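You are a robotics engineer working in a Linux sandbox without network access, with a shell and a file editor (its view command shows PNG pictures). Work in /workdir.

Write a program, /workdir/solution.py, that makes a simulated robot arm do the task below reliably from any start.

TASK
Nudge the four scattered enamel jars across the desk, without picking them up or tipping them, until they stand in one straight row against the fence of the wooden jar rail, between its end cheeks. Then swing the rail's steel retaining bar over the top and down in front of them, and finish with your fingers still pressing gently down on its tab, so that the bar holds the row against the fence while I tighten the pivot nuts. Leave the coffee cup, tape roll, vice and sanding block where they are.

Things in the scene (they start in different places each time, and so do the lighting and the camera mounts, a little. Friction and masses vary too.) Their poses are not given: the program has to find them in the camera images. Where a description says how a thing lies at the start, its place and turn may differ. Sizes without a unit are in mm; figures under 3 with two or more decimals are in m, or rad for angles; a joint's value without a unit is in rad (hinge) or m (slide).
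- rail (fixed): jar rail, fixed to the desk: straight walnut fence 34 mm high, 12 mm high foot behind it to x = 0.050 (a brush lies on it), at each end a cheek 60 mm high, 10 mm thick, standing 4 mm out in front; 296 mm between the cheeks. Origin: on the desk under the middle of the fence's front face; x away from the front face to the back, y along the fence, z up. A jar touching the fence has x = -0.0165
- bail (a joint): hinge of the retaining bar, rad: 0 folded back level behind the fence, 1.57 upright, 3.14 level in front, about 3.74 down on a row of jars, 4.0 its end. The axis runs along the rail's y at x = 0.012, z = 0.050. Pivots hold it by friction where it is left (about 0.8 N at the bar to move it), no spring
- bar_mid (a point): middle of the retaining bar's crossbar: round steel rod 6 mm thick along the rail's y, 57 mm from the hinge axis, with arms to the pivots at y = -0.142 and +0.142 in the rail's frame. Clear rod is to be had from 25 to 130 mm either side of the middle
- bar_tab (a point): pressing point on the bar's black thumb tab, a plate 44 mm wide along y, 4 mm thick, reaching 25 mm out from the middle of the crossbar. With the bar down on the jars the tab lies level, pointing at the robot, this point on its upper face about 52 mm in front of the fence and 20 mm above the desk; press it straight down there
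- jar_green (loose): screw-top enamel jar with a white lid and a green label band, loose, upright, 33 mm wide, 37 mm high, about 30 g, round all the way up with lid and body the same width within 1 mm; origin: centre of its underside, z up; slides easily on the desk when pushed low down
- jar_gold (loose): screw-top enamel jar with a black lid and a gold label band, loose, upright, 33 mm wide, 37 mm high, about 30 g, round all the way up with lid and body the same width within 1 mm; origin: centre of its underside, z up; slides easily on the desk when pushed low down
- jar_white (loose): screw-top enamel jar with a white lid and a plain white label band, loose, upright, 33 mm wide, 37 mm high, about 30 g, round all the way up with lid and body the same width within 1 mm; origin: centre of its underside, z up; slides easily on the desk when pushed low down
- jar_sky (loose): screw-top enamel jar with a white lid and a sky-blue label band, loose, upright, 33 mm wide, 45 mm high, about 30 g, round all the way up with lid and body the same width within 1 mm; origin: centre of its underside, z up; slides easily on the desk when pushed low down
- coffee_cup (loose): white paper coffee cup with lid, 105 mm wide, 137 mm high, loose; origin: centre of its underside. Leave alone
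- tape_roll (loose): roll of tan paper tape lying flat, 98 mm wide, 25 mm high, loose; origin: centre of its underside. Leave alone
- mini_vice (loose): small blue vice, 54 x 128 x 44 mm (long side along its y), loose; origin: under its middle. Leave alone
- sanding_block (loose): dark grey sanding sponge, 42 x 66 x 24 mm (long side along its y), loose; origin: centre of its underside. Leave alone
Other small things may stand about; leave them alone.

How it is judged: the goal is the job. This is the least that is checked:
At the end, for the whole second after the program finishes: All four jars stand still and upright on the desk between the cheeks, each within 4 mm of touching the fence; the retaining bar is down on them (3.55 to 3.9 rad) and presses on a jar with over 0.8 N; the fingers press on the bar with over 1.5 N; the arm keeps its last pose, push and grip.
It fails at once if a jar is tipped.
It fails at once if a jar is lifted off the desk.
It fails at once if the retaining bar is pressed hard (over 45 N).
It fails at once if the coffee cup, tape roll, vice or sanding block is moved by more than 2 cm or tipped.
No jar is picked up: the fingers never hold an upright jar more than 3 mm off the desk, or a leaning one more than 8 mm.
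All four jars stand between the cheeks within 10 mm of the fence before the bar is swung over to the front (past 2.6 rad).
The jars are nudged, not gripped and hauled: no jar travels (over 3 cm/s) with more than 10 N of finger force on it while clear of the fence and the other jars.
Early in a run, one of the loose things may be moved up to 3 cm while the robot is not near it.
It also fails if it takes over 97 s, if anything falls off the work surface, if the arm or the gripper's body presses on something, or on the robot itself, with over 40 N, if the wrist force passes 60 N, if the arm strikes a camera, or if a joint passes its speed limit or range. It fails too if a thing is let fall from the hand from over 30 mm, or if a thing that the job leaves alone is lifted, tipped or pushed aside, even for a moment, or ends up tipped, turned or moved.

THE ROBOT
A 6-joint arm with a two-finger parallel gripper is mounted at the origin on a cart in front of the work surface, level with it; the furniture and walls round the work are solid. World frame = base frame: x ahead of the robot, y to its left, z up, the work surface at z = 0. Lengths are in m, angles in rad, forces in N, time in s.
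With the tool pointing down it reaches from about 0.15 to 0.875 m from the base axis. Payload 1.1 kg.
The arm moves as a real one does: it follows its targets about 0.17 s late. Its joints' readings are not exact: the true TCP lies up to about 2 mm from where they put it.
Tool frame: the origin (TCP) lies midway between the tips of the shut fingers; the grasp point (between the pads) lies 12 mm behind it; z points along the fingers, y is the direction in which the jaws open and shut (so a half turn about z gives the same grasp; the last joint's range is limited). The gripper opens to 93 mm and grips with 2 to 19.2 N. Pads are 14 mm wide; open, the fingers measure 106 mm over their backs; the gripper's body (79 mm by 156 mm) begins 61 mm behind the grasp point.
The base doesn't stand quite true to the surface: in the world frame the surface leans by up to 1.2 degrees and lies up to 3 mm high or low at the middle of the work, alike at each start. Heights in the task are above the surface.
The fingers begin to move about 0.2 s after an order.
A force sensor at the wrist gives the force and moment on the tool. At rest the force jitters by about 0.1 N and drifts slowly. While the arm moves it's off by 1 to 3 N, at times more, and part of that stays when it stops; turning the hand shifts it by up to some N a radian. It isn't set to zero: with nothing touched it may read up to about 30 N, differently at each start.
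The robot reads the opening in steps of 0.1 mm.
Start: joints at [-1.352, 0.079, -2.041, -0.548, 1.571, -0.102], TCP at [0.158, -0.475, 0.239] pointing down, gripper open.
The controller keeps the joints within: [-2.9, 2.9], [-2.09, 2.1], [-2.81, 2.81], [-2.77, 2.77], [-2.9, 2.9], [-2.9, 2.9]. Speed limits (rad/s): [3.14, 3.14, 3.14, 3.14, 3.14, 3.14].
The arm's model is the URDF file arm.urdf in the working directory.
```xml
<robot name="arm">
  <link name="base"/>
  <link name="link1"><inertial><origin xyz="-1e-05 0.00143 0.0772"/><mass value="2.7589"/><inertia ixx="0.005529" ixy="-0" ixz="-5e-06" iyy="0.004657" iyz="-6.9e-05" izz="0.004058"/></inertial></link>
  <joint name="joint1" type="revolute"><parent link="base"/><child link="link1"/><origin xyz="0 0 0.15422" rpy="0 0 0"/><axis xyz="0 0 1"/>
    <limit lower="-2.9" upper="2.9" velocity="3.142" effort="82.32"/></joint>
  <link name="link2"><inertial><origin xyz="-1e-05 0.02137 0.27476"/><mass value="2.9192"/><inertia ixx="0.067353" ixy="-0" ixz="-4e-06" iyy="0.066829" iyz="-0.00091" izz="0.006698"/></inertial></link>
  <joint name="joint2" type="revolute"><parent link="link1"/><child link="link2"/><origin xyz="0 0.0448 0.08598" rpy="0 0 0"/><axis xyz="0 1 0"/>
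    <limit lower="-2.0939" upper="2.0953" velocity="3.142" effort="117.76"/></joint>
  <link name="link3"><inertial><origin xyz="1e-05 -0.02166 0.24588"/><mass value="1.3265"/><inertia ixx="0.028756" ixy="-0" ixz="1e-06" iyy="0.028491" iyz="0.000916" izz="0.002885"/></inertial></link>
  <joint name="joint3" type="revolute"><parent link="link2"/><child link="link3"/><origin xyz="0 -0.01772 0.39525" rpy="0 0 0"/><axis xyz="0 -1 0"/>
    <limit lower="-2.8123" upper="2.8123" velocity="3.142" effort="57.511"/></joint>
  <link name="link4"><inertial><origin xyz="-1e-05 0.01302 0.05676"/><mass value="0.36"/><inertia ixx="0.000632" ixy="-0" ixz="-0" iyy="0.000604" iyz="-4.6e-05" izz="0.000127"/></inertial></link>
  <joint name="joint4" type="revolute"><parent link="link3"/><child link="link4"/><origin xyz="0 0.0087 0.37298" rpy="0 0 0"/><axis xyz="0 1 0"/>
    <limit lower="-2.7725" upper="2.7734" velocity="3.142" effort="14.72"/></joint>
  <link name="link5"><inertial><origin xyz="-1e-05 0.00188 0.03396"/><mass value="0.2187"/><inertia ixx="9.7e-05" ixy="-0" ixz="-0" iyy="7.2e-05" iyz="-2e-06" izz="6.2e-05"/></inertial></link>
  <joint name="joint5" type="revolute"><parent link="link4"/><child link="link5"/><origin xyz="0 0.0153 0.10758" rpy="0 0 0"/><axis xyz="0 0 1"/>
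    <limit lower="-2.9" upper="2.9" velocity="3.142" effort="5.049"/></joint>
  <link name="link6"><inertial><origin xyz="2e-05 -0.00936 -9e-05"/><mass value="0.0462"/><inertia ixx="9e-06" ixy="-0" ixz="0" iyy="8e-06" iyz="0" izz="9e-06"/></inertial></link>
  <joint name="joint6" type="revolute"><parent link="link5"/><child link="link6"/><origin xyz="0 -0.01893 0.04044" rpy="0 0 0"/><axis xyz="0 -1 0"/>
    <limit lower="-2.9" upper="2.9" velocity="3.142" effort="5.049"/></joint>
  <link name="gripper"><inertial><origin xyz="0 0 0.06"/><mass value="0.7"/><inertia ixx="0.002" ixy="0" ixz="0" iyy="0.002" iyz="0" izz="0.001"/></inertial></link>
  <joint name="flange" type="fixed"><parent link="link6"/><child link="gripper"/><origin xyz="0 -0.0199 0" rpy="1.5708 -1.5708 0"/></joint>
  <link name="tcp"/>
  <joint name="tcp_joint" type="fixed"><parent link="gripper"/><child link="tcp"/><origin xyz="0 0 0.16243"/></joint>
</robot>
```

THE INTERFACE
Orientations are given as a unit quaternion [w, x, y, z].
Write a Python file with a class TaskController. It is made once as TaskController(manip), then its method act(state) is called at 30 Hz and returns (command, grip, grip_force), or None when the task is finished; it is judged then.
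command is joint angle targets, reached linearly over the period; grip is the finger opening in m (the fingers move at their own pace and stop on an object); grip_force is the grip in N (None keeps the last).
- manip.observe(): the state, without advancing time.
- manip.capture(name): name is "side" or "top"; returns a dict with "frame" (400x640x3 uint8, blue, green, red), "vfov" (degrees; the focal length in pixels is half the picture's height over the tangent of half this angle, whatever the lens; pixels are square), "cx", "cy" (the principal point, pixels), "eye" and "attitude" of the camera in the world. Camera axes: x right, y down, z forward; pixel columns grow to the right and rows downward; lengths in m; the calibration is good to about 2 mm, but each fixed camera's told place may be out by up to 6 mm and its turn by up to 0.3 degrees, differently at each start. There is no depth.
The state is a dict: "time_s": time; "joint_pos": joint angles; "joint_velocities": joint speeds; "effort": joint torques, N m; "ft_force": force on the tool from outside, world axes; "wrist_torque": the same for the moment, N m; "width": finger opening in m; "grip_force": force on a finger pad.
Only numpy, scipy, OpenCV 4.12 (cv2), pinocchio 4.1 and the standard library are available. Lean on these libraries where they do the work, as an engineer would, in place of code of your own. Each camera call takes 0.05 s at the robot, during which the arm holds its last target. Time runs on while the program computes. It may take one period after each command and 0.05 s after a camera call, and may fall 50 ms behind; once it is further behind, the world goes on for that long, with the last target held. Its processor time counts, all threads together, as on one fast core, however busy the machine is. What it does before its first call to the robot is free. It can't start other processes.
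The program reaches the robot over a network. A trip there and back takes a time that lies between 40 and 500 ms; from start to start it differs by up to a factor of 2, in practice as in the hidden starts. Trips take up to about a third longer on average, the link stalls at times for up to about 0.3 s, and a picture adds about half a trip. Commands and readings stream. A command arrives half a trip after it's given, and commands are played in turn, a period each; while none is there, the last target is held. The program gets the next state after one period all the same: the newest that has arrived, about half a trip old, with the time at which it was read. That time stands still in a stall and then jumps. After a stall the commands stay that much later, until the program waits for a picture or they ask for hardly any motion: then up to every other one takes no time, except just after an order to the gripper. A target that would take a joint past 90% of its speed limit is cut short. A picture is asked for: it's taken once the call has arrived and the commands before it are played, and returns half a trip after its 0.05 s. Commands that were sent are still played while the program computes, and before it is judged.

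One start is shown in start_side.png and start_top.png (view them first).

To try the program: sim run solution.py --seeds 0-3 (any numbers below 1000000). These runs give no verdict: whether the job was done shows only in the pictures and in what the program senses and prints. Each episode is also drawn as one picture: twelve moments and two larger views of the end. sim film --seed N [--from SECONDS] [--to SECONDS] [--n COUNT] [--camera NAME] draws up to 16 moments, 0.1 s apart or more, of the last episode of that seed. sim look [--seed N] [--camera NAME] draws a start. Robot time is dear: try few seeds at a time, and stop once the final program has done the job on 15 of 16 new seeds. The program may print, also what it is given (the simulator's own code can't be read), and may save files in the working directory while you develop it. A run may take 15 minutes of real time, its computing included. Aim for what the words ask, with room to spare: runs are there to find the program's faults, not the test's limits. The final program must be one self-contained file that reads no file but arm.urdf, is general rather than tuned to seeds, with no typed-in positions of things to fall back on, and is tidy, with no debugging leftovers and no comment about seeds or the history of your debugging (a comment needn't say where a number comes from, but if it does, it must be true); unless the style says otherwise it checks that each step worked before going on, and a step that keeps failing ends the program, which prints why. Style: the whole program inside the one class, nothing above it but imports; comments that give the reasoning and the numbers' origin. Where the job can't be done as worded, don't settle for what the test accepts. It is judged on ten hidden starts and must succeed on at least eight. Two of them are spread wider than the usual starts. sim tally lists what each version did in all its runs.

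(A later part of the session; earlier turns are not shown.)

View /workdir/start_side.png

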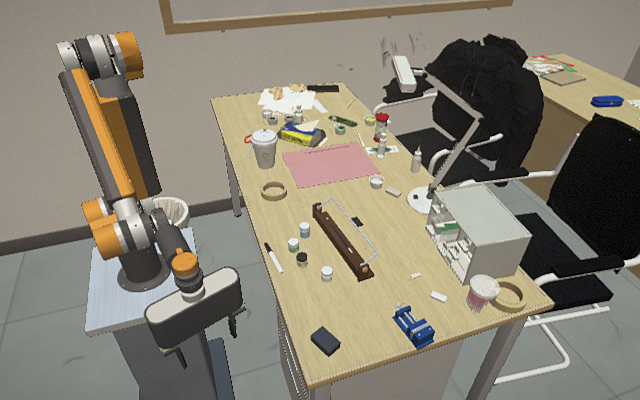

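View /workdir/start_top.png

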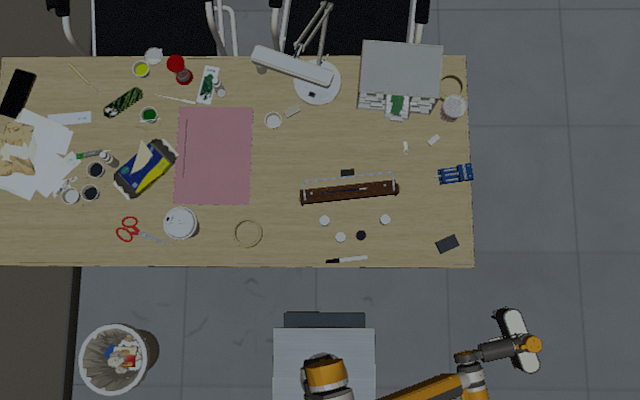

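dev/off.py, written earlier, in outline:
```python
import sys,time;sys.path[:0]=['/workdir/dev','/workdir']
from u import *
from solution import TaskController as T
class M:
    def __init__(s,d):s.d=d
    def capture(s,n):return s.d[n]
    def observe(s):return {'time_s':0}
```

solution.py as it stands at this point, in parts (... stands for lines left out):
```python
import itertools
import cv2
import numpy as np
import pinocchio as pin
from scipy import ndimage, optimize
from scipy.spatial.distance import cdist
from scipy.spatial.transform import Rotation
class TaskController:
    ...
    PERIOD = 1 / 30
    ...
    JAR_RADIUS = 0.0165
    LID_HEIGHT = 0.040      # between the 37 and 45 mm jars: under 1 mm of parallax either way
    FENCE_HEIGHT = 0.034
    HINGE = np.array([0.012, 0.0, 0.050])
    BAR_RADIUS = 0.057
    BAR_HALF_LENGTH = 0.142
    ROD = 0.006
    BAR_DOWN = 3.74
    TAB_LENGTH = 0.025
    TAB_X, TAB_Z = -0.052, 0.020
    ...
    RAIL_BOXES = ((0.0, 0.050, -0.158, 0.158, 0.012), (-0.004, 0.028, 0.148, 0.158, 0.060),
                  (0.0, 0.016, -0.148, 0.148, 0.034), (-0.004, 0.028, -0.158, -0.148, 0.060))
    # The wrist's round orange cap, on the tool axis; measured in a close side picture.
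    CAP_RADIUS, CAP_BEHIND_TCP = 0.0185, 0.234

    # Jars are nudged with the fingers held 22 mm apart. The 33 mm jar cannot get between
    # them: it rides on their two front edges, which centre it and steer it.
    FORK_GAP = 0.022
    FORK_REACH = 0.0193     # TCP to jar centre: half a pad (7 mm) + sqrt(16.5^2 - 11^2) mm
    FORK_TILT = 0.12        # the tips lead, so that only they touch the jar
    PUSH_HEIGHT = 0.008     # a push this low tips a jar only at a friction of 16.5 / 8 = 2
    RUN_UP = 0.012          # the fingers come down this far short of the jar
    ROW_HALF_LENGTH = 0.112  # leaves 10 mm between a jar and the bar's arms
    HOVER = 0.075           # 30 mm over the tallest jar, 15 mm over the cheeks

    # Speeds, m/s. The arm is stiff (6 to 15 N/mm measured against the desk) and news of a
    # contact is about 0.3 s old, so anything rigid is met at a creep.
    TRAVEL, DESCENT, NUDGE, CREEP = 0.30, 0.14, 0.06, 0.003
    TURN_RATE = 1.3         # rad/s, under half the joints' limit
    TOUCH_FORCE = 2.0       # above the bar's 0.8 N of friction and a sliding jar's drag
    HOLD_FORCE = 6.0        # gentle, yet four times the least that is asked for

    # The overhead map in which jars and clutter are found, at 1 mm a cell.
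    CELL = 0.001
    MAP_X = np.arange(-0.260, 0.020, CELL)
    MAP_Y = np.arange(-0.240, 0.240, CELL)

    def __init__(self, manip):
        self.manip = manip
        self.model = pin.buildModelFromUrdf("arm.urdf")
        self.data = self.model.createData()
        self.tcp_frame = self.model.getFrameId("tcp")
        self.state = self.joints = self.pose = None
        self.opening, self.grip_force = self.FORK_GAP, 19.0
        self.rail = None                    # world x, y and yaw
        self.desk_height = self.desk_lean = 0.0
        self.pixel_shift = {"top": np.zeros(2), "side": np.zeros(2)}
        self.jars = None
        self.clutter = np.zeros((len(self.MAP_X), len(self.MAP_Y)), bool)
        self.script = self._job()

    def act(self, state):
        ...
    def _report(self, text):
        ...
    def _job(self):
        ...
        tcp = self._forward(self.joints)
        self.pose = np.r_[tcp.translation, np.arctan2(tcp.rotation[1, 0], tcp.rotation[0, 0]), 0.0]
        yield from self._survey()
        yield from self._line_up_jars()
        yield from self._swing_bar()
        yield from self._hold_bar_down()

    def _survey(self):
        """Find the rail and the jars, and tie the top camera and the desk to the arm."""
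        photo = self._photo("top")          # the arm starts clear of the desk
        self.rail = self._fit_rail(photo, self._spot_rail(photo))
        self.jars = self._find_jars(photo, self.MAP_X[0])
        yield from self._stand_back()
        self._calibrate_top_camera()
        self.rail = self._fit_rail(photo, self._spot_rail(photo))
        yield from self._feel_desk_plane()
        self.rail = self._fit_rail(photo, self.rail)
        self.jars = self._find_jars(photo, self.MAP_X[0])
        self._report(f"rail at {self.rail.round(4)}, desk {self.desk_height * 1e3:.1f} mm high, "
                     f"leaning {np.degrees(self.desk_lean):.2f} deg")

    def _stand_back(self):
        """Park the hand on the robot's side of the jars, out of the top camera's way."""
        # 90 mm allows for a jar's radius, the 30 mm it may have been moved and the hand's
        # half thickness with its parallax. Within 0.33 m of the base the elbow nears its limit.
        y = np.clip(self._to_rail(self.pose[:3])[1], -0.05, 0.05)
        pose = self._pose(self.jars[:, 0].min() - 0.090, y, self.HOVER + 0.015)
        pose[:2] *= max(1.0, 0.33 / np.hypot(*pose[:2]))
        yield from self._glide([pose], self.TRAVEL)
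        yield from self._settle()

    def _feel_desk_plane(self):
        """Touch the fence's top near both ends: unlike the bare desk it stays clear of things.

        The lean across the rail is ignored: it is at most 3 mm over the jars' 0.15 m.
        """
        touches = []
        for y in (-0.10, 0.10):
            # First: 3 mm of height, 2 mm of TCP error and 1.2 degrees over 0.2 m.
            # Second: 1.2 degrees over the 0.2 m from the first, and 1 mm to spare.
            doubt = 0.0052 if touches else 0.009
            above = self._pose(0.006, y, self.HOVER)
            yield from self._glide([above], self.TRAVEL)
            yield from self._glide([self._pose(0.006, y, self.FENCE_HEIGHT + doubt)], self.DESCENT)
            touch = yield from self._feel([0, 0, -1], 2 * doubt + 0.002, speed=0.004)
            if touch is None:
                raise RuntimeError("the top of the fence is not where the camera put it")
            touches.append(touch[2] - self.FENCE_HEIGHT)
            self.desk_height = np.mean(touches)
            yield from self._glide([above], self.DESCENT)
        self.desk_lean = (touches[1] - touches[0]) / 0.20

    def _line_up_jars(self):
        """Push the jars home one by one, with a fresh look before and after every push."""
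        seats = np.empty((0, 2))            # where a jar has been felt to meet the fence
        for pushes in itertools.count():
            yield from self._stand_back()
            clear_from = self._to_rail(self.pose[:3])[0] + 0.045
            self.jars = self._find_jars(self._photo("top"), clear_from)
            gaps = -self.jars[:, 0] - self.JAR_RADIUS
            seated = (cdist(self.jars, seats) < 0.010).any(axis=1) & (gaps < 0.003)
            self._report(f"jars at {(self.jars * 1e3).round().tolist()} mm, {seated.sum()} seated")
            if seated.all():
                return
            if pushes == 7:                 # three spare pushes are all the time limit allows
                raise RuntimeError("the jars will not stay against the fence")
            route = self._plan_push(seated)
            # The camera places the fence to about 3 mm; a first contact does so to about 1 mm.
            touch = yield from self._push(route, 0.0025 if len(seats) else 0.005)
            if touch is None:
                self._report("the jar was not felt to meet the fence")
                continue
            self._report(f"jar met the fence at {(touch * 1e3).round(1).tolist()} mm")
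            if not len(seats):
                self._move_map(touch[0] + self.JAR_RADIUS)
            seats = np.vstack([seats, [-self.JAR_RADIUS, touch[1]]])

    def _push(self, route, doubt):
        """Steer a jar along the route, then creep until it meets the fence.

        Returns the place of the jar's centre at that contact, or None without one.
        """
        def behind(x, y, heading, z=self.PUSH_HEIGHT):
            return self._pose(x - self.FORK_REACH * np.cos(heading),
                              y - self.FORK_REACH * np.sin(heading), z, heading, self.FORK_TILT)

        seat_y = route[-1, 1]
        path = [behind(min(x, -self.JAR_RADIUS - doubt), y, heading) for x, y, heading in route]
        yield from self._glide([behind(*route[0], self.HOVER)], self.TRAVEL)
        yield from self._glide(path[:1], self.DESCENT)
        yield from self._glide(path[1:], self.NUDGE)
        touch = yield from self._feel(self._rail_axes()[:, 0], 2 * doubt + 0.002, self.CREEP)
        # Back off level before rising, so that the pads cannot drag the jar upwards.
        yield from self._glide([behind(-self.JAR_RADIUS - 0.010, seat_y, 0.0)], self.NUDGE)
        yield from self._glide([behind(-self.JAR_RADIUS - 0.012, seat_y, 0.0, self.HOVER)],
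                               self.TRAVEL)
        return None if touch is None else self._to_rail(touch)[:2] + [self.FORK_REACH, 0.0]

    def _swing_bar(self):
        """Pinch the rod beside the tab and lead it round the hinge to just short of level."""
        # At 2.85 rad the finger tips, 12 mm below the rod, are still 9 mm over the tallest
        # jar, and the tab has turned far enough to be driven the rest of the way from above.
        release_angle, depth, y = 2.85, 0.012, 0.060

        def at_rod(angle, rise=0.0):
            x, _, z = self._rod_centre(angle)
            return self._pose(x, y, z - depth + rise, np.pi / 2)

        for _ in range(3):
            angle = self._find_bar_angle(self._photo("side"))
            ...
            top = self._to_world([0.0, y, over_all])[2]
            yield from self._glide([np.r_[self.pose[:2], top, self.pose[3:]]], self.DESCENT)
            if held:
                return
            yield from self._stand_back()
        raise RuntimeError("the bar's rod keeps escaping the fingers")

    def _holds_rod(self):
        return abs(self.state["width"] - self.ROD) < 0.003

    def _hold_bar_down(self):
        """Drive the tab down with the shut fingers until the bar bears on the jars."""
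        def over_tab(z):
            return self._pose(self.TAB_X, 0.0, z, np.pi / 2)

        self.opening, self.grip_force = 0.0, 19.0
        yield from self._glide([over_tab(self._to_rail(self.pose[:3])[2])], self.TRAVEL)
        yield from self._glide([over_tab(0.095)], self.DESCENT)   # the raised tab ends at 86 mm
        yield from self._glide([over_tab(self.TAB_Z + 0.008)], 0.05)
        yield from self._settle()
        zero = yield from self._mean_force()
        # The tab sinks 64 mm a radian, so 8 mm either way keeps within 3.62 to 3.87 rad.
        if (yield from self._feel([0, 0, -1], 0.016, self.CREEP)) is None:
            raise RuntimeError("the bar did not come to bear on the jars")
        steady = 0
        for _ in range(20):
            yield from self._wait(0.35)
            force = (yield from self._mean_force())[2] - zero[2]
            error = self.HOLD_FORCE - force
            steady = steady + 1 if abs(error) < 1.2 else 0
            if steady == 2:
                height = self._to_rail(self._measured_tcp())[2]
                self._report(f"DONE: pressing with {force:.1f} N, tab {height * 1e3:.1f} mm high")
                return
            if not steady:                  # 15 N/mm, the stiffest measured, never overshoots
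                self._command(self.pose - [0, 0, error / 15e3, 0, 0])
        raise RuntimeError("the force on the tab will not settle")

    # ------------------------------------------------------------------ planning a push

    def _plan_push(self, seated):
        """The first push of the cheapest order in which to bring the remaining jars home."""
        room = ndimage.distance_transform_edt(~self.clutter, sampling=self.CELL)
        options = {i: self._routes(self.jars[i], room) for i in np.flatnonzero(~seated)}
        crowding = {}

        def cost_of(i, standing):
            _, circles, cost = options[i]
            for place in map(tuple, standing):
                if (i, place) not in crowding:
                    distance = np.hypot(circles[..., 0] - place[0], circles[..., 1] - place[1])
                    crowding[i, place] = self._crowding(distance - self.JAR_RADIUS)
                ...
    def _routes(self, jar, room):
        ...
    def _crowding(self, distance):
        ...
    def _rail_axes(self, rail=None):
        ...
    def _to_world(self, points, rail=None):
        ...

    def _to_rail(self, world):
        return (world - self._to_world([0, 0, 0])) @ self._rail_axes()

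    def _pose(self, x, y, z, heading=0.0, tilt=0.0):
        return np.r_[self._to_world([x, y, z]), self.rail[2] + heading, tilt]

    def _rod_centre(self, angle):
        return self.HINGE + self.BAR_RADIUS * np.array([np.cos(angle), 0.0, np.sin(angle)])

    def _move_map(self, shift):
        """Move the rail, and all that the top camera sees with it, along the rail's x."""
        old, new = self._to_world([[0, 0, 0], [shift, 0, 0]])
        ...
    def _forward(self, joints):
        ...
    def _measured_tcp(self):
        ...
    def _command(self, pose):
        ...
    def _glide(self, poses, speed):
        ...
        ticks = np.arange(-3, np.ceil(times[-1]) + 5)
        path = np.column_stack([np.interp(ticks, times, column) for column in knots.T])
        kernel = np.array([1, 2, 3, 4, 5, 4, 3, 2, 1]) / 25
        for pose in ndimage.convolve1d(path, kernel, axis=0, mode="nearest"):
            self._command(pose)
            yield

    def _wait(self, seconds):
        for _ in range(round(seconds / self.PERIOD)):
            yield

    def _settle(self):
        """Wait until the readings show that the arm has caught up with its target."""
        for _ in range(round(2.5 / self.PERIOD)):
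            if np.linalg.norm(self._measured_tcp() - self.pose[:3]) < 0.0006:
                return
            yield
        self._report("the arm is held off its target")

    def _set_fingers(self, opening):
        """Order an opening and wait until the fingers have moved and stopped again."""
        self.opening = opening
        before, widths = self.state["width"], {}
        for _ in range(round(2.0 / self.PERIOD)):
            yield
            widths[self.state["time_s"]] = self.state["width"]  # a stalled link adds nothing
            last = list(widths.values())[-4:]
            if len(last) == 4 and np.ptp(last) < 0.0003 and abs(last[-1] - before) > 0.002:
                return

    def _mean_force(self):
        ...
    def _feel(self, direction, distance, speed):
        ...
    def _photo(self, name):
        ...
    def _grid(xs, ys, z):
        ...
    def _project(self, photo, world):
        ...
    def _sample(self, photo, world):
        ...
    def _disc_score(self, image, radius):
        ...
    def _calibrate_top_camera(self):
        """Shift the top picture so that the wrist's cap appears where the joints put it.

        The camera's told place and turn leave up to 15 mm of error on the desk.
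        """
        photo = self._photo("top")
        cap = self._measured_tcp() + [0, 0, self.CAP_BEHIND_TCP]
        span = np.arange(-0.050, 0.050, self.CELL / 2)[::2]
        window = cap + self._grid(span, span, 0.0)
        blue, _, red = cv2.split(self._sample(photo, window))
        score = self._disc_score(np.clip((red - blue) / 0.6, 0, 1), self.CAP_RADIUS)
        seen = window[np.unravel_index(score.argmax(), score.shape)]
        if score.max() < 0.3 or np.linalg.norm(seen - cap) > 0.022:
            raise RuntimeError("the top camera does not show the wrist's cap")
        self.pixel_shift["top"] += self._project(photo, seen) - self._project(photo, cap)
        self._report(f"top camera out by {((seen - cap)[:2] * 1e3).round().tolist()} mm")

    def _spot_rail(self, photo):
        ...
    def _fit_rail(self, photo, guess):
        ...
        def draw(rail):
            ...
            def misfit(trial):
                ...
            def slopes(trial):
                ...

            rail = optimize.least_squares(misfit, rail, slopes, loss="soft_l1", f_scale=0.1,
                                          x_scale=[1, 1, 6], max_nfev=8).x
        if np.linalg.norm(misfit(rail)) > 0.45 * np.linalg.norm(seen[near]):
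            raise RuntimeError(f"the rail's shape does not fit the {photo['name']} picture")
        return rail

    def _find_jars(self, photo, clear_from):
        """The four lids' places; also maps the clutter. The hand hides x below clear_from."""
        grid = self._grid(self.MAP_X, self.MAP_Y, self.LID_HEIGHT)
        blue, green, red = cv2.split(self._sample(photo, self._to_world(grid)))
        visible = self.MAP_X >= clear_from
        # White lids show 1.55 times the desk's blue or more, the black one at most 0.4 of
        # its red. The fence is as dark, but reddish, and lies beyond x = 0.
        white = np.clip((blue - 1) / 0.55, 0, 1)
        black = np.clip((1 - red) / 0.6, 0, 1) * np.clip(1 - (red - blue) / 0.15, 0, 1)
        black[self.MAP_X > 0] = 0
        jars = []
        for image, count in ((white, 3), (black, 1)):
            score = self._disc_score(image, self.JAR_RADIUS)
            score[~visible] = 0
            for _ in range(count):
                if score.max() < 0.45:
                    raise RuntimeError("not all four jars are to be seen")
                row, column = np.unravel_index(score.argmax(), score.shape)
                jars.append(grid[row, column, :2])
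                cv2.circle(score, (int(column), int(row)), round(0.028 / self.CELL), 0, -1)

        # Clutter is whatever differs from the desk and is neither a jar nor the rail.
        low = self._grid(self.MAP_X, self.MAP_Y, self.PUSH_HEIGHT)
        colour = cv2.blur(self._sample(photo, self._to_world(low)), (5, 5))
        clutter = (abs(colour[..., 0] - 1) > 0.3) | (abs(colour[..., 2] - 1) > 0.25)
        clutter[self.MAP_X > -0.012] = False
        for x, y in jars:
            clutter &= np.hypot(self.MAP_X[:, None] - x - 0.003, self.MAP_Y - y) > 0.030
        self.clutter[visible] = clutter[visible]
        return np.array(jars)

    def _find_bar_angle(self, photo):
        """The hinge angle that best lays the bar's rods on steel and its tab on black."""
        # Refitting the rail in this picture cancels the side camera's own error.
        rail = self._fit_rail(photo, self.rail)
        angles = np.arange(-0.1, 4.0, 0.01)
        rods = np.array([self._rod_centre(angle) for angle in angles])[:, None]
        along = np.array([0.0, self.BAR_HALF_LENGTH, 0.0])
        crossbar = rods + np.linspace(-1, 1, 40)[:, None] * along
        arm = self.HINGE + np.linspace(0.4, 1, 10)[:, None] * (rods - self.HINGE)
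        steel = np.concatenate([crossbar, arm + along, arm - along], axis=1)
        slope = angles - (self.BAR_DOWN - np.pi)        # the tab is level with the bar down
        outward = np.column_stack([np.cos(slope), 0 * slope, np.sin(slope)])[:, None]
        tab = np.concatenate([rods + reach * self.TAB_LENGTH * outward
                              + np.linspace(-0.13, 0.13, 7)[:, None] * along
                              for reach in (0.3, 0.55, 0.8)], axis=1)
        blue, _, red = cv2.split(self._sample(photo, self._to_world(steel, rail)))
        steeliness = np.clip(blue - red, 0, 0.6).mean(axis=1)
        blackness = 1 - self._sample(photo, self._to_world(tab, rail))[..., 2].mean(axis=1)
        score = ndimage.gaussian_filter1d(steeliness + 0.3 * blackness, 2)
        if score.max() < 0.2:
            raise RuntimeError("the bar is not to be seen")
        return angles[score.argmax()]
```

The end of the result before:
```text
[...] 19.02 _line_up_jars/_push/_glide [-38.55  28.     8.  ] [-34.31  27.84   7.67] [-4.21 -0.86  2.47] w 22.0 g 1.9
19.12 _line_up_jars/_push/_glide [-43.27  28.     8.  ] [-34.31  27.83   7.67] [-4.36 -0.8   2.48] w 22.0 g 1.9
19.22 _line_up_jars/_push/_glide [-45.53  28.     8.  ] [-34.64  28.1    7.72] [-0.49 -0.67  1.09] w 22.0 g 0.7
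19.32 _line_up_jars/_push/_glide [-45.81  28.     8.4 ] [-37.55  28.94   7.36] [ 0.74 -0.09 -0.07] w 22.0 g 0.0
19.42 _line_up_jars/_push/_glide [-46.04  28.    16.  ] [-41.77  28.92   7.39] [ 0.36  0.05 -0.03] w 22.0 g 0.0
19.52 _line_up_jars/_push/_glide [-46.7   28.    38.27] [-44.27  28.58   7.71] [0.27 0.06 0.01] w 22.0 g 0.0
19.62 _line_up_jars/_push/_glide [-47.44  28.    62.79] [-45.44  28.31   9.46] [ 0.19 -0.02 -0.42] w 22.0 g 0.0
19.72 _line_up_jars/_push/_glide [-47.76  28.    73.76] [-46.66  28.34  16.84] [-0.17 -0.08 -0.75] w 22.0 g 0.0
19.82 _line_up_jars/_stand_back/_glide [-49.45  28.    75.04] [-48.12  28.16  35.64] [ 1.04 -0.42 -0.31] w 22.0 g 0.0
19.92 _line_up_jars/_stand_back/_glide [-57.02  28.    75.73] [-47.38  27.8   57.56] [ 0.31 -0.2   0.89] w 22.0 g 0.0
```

```bash
cd /workdir; cat > dev/zoom.py <<'E'
from off import *
f=sorted(glob.glob('/workdir/dev/data/r_*'))[int(sys.argv[1])]
log,shots,fin=pickle.load(open(f,'rb'))
top=[s for s in shots if s[0]=='top'][-1][1];side=[s for s in shots if s[0]=='side'][-1][1]
c=T(M({'top':top,'side':side}));c.__dict__.update(fin)
ph=c._photo('top');sc=[];o=T._disc_score
c._disc_score=lambda im,r:(sc.append(o(c,im,r)),sc[-1].copy())[1]
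j=c._find_jars(ph,-.06);print(j,[s[200:].max() for s in sc])
ps=c._photo('side');rs=c._fit_rail(ps,c.rail)
a=np.hstack([overlay(c,ph,c.rail,None,j,Z=7),overlay(c,ps,rs,c._find_bar_angle(ps),j,Z=7)])
c.manip.d=shots[-1][1];pe=c._photo('side');pt=c._photo('top')
b=np.hstack([overlay(c,pt,c.rail,3.74,None,Z=7),overlay(c,pe,rs,3.74,None,Z=7)])
cv2.imwrite('/tmp/a.png',np.vstack([a,b]))
E
python3 dev/zoom.py -1
```

View /tmp/a.png

```text
[[-0.018 -0.028]
 [-0.018  0.027]
 [-0.018  0.088]
 [-0.019 -0.086]] [np.float32(0.8968277), np.float32(0.68957704)]
```

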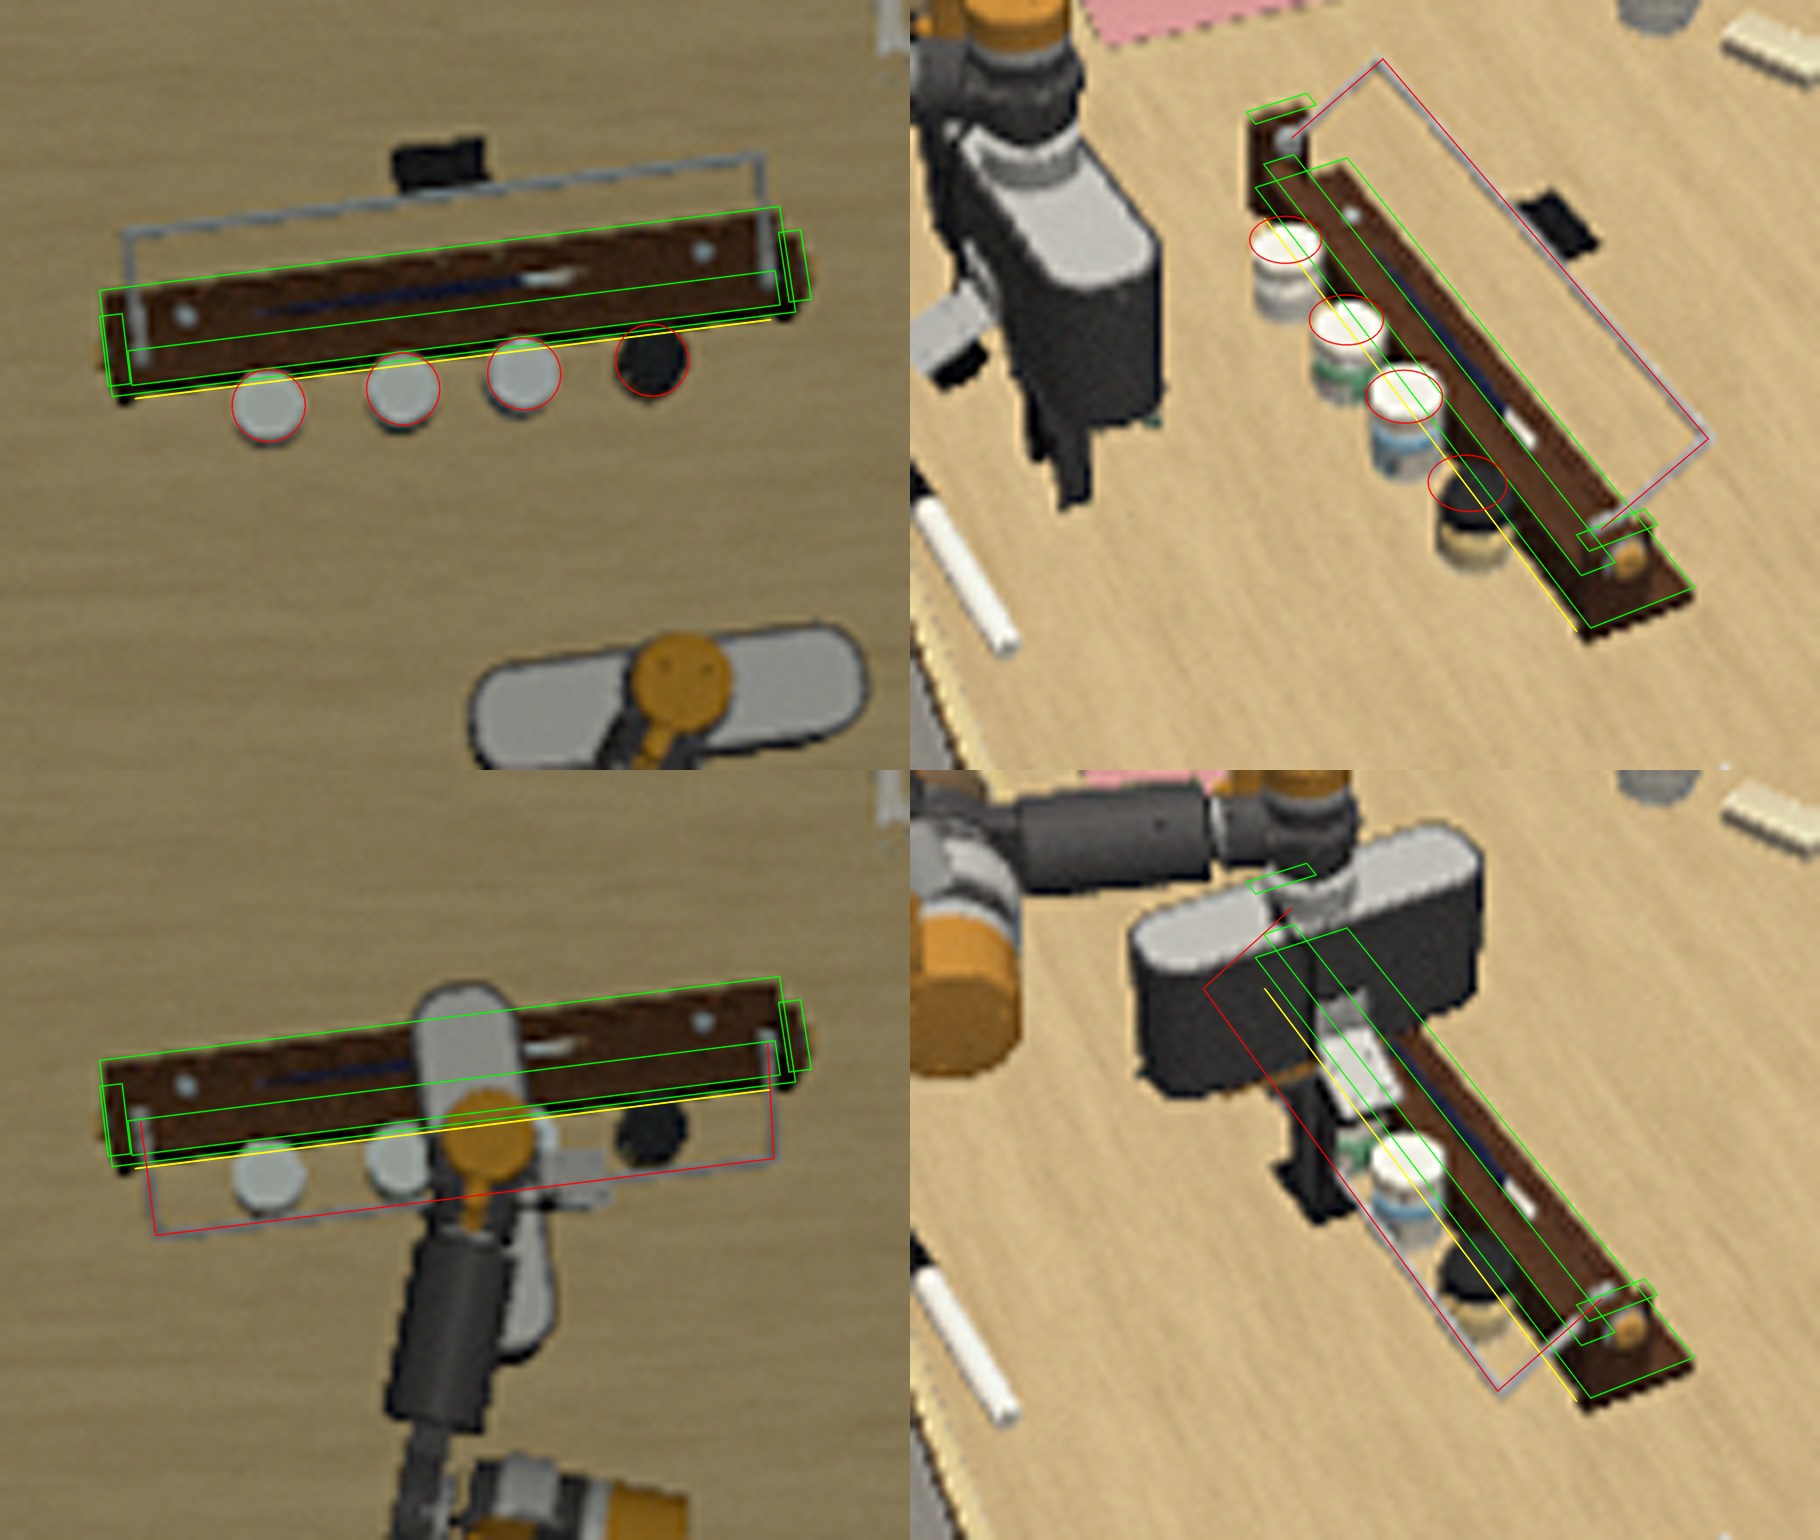

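```bash
cd /workdir; python3 - <<'E'
s=open('solution.py').read()
def rep(a,b):
    global s
    assert s.count(a)==1,(s.count(a),a); s=s.replace(a,b)
def between(a,b,new):
    global s
    i=s.index(a);j=s.index(b,i);s=s[:i]+new+s[j:]
rep("    FORK_REACH = 0.0193     # TCP to jar centre: half a pad (7 mm) + sqrt(16.5^2 - 11^2) mm\n",
    "    FORK_REACH = 0.0183     # TCP to jar centre: half a tip (6 mm) + sqrt(16.5^2 - 11^2) mm\n")
rep("    HOVER = 0.075           # 30 mm over the tallest jar, 15 mm over the cheeks\n",
    "    HOVER = 0.075           # 30 mm over the tallest jar, 15 mm over the cheeks\n"
    "    OVER_BAR = 0.135        # the tab's tip is never higher than 50 + 57 + 25 mm\n")
between("    # Speeds, m/s.","    TRAVEL,","""    # Speeds, m/s. The arm is stiff (6 to 15 N/mm measured against the desk) and goes on for
    # about 0.3 s after a contact, so anything rigid is met at a creep.
""")
rep("    HOLD_FORCE = 6.0        # gentle, yet four times the least that is asked for\n",
    "    HOLD_FORCE = 7.5        # a light thumb; shared by four jars it is still over 1 N on each\n")
rep("""        self.rail = None                    # world x, y and yaw
""","""        self.rail = None                    # world x, y and yaw
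        self.side_rail = None               # the same, as the uncorrected side camera has it
""")
rep("        self.jars = None\n","        self.top_photo = self.jars = None\n")
between("    def _survey(self):","    def _feel_desk_plane",'''    def _survey(self):
        """Find the rail and the jars, and tie the top camera and the desk to the arm."""
        top, side = self._photo("top"), self._photo("side")     # the arm starts out of the way
        self.rail = self._fit_rail(top, self._spot_rail(top))
        if not self._find_jars(top):
            raise RuntimeError("not all four jars are to be seen")
        yield from self._stand_back()
        self._calibrate_top_camera()
        self.rail = self._fit_rail(top, self._spot_rail(top))
        yield from self._feel_desk_plane()
        self.rail = self._fit_rail(top, self.rail)
        self.side_rail = self._fit_rail(side, self.rail)
        self._report(f"rail at {self.rail.round(4)}, desk {self.desk_height * 1e3:.1f} mm high, "
                     f"leaning {np.degrees(self.desk_lean):.2f} deg")

    def _stand_back(self, further=0.0):
        """Park the hand on the robot's side of the jars, out of the top camera's way."""
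        # 90 mm allows for a jar's radius, the 30 mm it may have been moved and the hand's
        # half thickness with its parallax.
        y = np.clip(self._to_rail(self.pose[:3])[1], -0.05, 0.05)
        pose = self._pose(self.jars[:, 0].min() - 0.090 - further, y, self.HOVER + 0.015)
        # Close to the base the hand has to rise, or the elbow would fold to its limit.
        pose[2] += 1.5 * max(0.35 - np.hypot(*pose[:2]), 0.0)
        yield from self._glide([pose], self.TRAVEL)
        yield from self._settle()

    def _look_at_jars(self, expected):
        """Find the jars afresh, near the expected places."""
        for further in (0.0, 0.02, 0.04):
            yield from self._stand_back(further)
            hidden_below = self._to_rail(self.pose[:3])[0] + 0.045
            if self._find_jars(self._photo("top"), expected, hidden_below):
                return
        raise RuntimeError("a jar has gone out of sight")

''')
rep("for y in (-0.10, 0.10):","for y in (-0.11, 0.11):")
rep("""            # Second: 1.2 degrees over the 0.2 m from the first, and 1 mm to spare.
            doubt = 0.0052 if""","""            # Second: 1.2 degrees over the 0.22 m from the first, and 1 mm to spare.
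            doubt = 0.0056 if""")
rep("(touches[1] - touches[0]) / 0.20","(touches[1] - touches[0]) / 0.22")
between("    def _line_up_jars(self):","    def _push(",'''    def _line_up_jars(self):
        """Push the jars home one by one, with a fresh look before and after every push."""
        seats = np.empty((0, 2))            # where a jar has been felt to meet the fence
        expected, fence_felt = self.jars, False
        for pushes in itertools.count():
            yield from self._look_at_jars(expected)
            # Lids against the dark fence are seen about 2 mm further out than they are.
            gaps = -self.jars[:, 0] - self.JAR_RADIUS - 0.002
            seated = (cdist(self.jars, seats) < 0.010).any(axis=1) & (gaps < 0.003)
            self._report(f"jars at {(self.jars * 1e3).round().tolist()} mm, {seated.sum()} seated")
            if seated.all():
                return
            if pushes == 8:                 # more would not fit in the time limit
                raise RuntimeError("the jars will not stay against the fence")
            route = self._plan_push(seated)
            expected = np.vstack([self.jars, np.linspace(route[0, :2], route[-1, :2], 5)])
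            # The camera places the fence to about 3 mm; a contact does so to about 1 mm.
            touch = yield from self._push(route, 0.0025 if fence_felt else 0.005)
            if touch is None:
                self._report("the jar was not felt to meet the fence")
            else:
                self._report(f"jar met the fence at {(touch * 1e3).round(1).tolist()} mm")
                seats = np.vstack([seats, touch])
                if not fence_felt:
                    self._move_map(touch[0] + self.JAR_RADIUS)
            fence_felt = touch is not None

''')
between("        def at_rod(angle","    def _holds_rod",'''        def at_rod(angle):
            x, _, z = self._rod_centre(angle)
            return self._pose(x, y, z - depth, np.pi / 2)

        for _ in range(3):
            angle = self._find_bar_angle()
            self._report(f"bar at {angle:.2f} rad")
            if angle > release_angle - 0.1:
                return
            # A light pinch lets the rod turn and slide in the pads, which takes up any
            # mismatch between the hand's arc and the bar's.
            self.opening, self.grip_force = 0.024, 4.0
            yield from self._go_over_bar(self._rod_centre(angle)[0], y)
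            yield from self._glide([at_rod(angle)], self.DESCENT)
            yield from self._settle()
            yield from self._set_fingers(0.0)
            held = self._holds_rod()
            if held:
                arc = [at_rod(a) for a in np.linspace(angle, release_angle, 60)]
                yield from self._glide(arc, self.NUDGE)
                yield from self._settle()
                held = self._holds_rod()
            self._report(f"fingers {self.state['width'] * 1e3:.1f} mm apart, rod held: {held}")
            yield from self._set_fingers(0.016)
            yield from self._glide([self._raised(self.OVER_BAR)], self.DESCENT)
            if held:
                return
            yield from self._stand_back()
        raise RuntimeError("the bar's rod keeps escaping the fingers")

    def _go_over_bar(self, x, y):
        """Cross above the bar's whole sweep, turning the jaws to shut across the rod."""
        yield from self._glide([self._raised(self.OVER_BAR),
                                self._pose(x, y, self.OVER_BAR, np.pi / 2)], self.TRAVEL)

''')
between("        self.opening, self.grip_force = 0.0, 19.0","    # ------------------------------------------------------------------ planning",'''        self.opening, self.grip_force = 0.0, 19.0
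        yield from self._go_over_bar(self.TAB_X, 0.0)
        yield from self._glide([over_tab(0.095)], self.DESCENT)   # the raised tab ends at 86 mm
        yield from self._glide([over_tab(self.TAB_Z + 0.007)], 0.05)
        yield from self._settle()
        zero = yield from self._mean_force()
        # The tab sinks 64 mm a radian, so 7 mm either way keeps within 3.63 to 3.85 rad:
        # a contact in this stretch is the jars, not the hinge's end stop at 4.0.
        if (yield from self._feel([0, 0, -1], 0.014, self.CREEP)) is None:
            raise RuntimeError("the bar did not come to bear on the jars")

        # Ease the push up until it has stayed near HOLD_FORCE for 15 fresh readings. At
        # 0.2 mm/s a newton and at most 15 N/mm the loop is stable with 0.4 s of delay.
        steady, read_at = 0, None
        for _ in range(round(10.0 / self.PERIOD)):
            yield
            if self.state["time_s"] == read_at:
                continue
            read_at = self.state["time_s"]
            force = self.state["ft_force"][2] - zero[2]
            error = self.HOLD_FORCE - force
            steady = steady + 1 if abs(error) < 1.5 else 0
            if steady == 15:
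                height = self._to_rail(self._measured_tcp())[2]
                self._report(f"DONE: pressing with {force:.1f} N, tab {height * 1e3:.1f} mm high")
                return
            if abs(error) > 1.0:
                sink = 0.0002 * np.clip(error, -4.0, 4.0) * self.PERIOD
                self._command(self.pose - [0, 0, sink, 0, 0])
        raise RuntimeError("the force on the tab will not settle")

''')
rep('''    def _rod_centre(self, angle):''','''    def _raised(self, z):
        """The present pose, moved straight up to a height above the desk."""
        return self.pose + [0, 0, z - self._to_rail(self.pose[:3])[2], 0, 0]

    def _rod_centre(self, angle):''')
between("    def _wait(self","    def _set_fingers",'''    def _settle(self):
        """Wait until the arm has caught up with its target, or has stopped on a light contact."""
        track = {}
        for _ in range(round(3.0 / self.PERIOD)):
            track[self.state["time_s"]] = self._measured_tcp()  # a stalled link adds nothing
            last = np.array(list(track.values())[-6:])
            error = np.linalg.norm(last[-1] - self.pose[:3])
            stopped = len(last) == 6 and np.ptp(last, axis=0).max() < 0.0001
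            if error < (0.006 if stopped else 0.0006):
                return
            yield
        raise RuntimeError("something holds the arm off its target")

''')
rep("""            widths[self.state["time_s"]] = self.state["width"]  # a stalled link adds nothing\n""","""            widths[self.state["time_s"]] = self.state["width"]\n""")
rep("np.arange(-0.050, 0.050, self.CELL / 2)[::2]","np.arange(-0.050, 0.050, self.CELL)")
between("    def _find_jars(","        # White lids",'''    def _find_jars(self, photo, expected=None, hidden_below=-np.inf):
        """Find the four lids and map the clutter; False if a lid is missing.

        With expected places, only the 45 mm round them is searched, which keeps out
        look-alikes such as the sanding block. The hand may cover x < hidden_below.
        """
        grid = self._grid(self.MAP_X, self.MAP_Y, self.LID_HEIGHT)
        blue, green, red = cv2.split(self._sample(photo, self._to_world(grid)))
        visible = self.MAP_X >= hidden_below
        searched = np.broadcast_to(visible[:, None], red.shape)
        if expected is not None:
            nearest = cdist(grid[..., :2].reshape(-1, 2), expected).min(axis=1)
            searched = searched & (nearest.reshape(red.shape) < 0.045)
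''')
rep("blue, green, red = cv2.split(self._sample(photo, self._to_world(grid)))","blue, _, red = cv2.split(self._sample(photo, self._to_world(grid)))")
rep("""        # White lids show 1.55 times the desk's blue or more, the black one at most 0.4 of
        # its red. The fence is as dark, but reddish, and lies beyond x = 0.""",
"""        # In sample pictures white lids had at least 1.55 times the desk's blue and the black
        # one at most 0.4 of its red. The fence is as dark, but reddish, and beyond x = 0.""")
rep("""            score = self._disc_score(image, self.JAR_RADIUS)
            score[~visible] = 0
""","""            score = self._disc_score(image, self.JAR_RADIUS) * searched
""")
rep("""                    raise RuntimeError("not all four jars are to be seen")
                row""","""                    return False
                row""")
rep("        return np.array(jars)\n","        self.jars = np.array(jars)\n        return True\n")
between("    def _find_bar_angle(","        angles =",'''    def _find_bar_angle(self):
        """The hinge angle that best lays the bar's rods on steel and its tab on black.

        The top camera tells how far back the rod is, the side camera how high.
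        """
''')
i=s.index("        blue, _, red = cv2.split(self._sample(photo, self._to_world(steel")
s=s[:i]+'''        score = np.zeros(len(angles))
        for name, rail in (("top", self.rail), ("side", self.side_rail)):
            photo = self._photo(name)
            blue, _, red = cv2.split(self._sample(photo, self._to_world(steel, rail)))
            blackness = 1 - self._sample(photo, self._to_world(tab, rail))[..., 2]
            score += np.clip(blue - red, 0, 0.6).mean(axis=1) + 0.3 * blackness.mean(axis=1)
        score = ndimage.gaussian_filter1d(score, 2)
        if score.max() < 0.4:
            raise RuntimeError("the bar is not to be seen")
        return angles[score.argmax()]
'''
open('solution.py','w').write(s)
E
cat > dev/off3.py <<'E'
from off import *
import itertools
rng=np.random.default_rng(0)
from scipy import ndimage
g1=ndimage.gaussian_filter1d
for d in G:
    c=T(M(d));c.desk_height=.002;c.desk_lean=.018
    ph=c._photo('top');c.rail=c._fit_rail(ph,c._spot_rail(ph));ps=c._photo('side');c.side_rail=c._fit_rail(ps,c.rail)
    out=[]
    for dx,dy in itertools.product((-.022,0,.022),(-.028,0,.028)):
        try: out.append(abs(c._fit_rail(ps,c.side_rail+[dx,dy,0])-c.side_rail)[:2].max()*1e3)
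        except RuntimeError: out.append(-1)
    sc=[];ndimage.gaussian_filter1d=lambda *a:(sc.append(g1(*a)),sc[-1])[1]
    a=c._find_bar_angle();an=np.arange(-.1,4,.01)
    print(np.array(out),a,sc[0].max(),sc[0][abs(an-a)>.3].max())
# planner stress: one jar displaced by up to 30 mm
c.clutter[:]=False
stats=[]
for t in range(250):
    while True:
        J=np.c_[rng.uniform(-.135,-.052,4),np.array([-.095,-.032,.032,.095])+rng.uniform(-.018,.018,4)]
        k=rng.integers(4);a=rng.uniform(0,6.28);J[k]+=.03*np.array([np.cos(a),np.sin(a)])
        from scipy.spatial.distance import pdist
        if pdist(J).min()>.035: break
    c.jars=J.round(3);seated=np.zeros(4,bool);worst=1;land=1;hd=0;J0=c.jars.copy()
    try:
        for _ in range(4):
            r=c._plan_push(seated);j=r[0,:2]+c.RUN_UP*np.array([np.cos(r[0,2]),np.sin(r[0,2])]);i=np.linalg.norm(c.jars-j,axis=1).argmin()
            S=ndimage.zoom(r,(30,1),order=1);p=S[:,0]+1j*S[:,1];o=np.delete(c.jars,i,0)@[1,1j]
            worst=min(worst,abs(p[:,None]-o).min()-.033)
            for sg in (1,-1):
                f=p+np.exp(1j*S[:,2])*(-.0183+sg*.014j);worst=min(worst,abs(f[:,None]-o).min()-.0245);land=min(land,abs(f[0]-o).min()-.0245)
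            hd=max(hd,abs(r[:,2]).max());c.jars[i]=r[-1,:2];seated[i]=True
        stats.append((worst*1e3,land*1e3,hd))
        if worst<-.001:print('brush',J0.ravel(),worst)
    except RuntimeError as e: print(J0.ravel(),e)
print(np.percentile(stats,[0,2,10,50,90,100],axis=0))
E
OMP_NUM_THREADS=1 python3 dev/off3.py
```

```text
[0.131 0.471 2.476 0.154 0.364 0.486 0.625 1.086 0.103] 0.5699999999999997 1.301609519296622 0.7537123756481765
[1.365 1.278 2.782 1.675 0.614 1.661 0.124 1.358 2.042] 0.3899999999999998 1.25123996569353 0.7930385161098898
[0.439 0.222 0.678 0.107 0.195 0.446 0.154 0.257 1.207] 0.8899999999999996 1.279229239456825 0.5117204104606412
[0.036 0.762 0.513 1.118 1.086 0.404 0.469 0.28  0.178] 0.7699999999999996 1.201903853763779 0.5649470842287005
brush [-0.119 -0.078 -0.091 -0.029 -0.117 -0.002 -0.128  0.105] -0.0012119646760777349
[-0.041 -0.136 -0.073 -0.026 -0.094  0.042 -0.065  0.089] a jar stands where it cannot be pushed in between the cheeks
brush [-0.11  -0.066 -0.103 -0.029 -0.109  0.017 -0.128  0.112] -0.0014763624950101598
brush [-0.094 -0.082 -0.132 -0.026 -0.115  0.053 -0.094  0.084] -0.001550656155838749
brush [-0.105 -0.083 -0.12  -0.05  -0.081  0.047 -0.118  0.107] -0.0028798990178196503
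brush [-0.112 -0.079 -0.092 -0.048 -0.14   0.068 -0.073  0.085] -0.0026188061566042413
brush [-0.087 -0.096 -0.122 -0.064 -0.132  0.046 -0.117  0.079] -0.0025026263895587923
brush [-0.052 -0.106 -0.07  -0.047 -0.106  0.048 -0.113  0.085] -0.0014993605496635802
brush [-0.101 -0.094 -0.124 -0.066 -0.108  0.029 -0.072  0.085] -0.0025195405062922623
[[-2.88   7.201  0.   ]
 [-1.501  8.832  0.   ]
 [ 1.868 10.859  0.   ]
 [10.5   22.364  0.114]
 [21.501 37.841  0.525]
 [32.504 58.89   1.05 ]]
```

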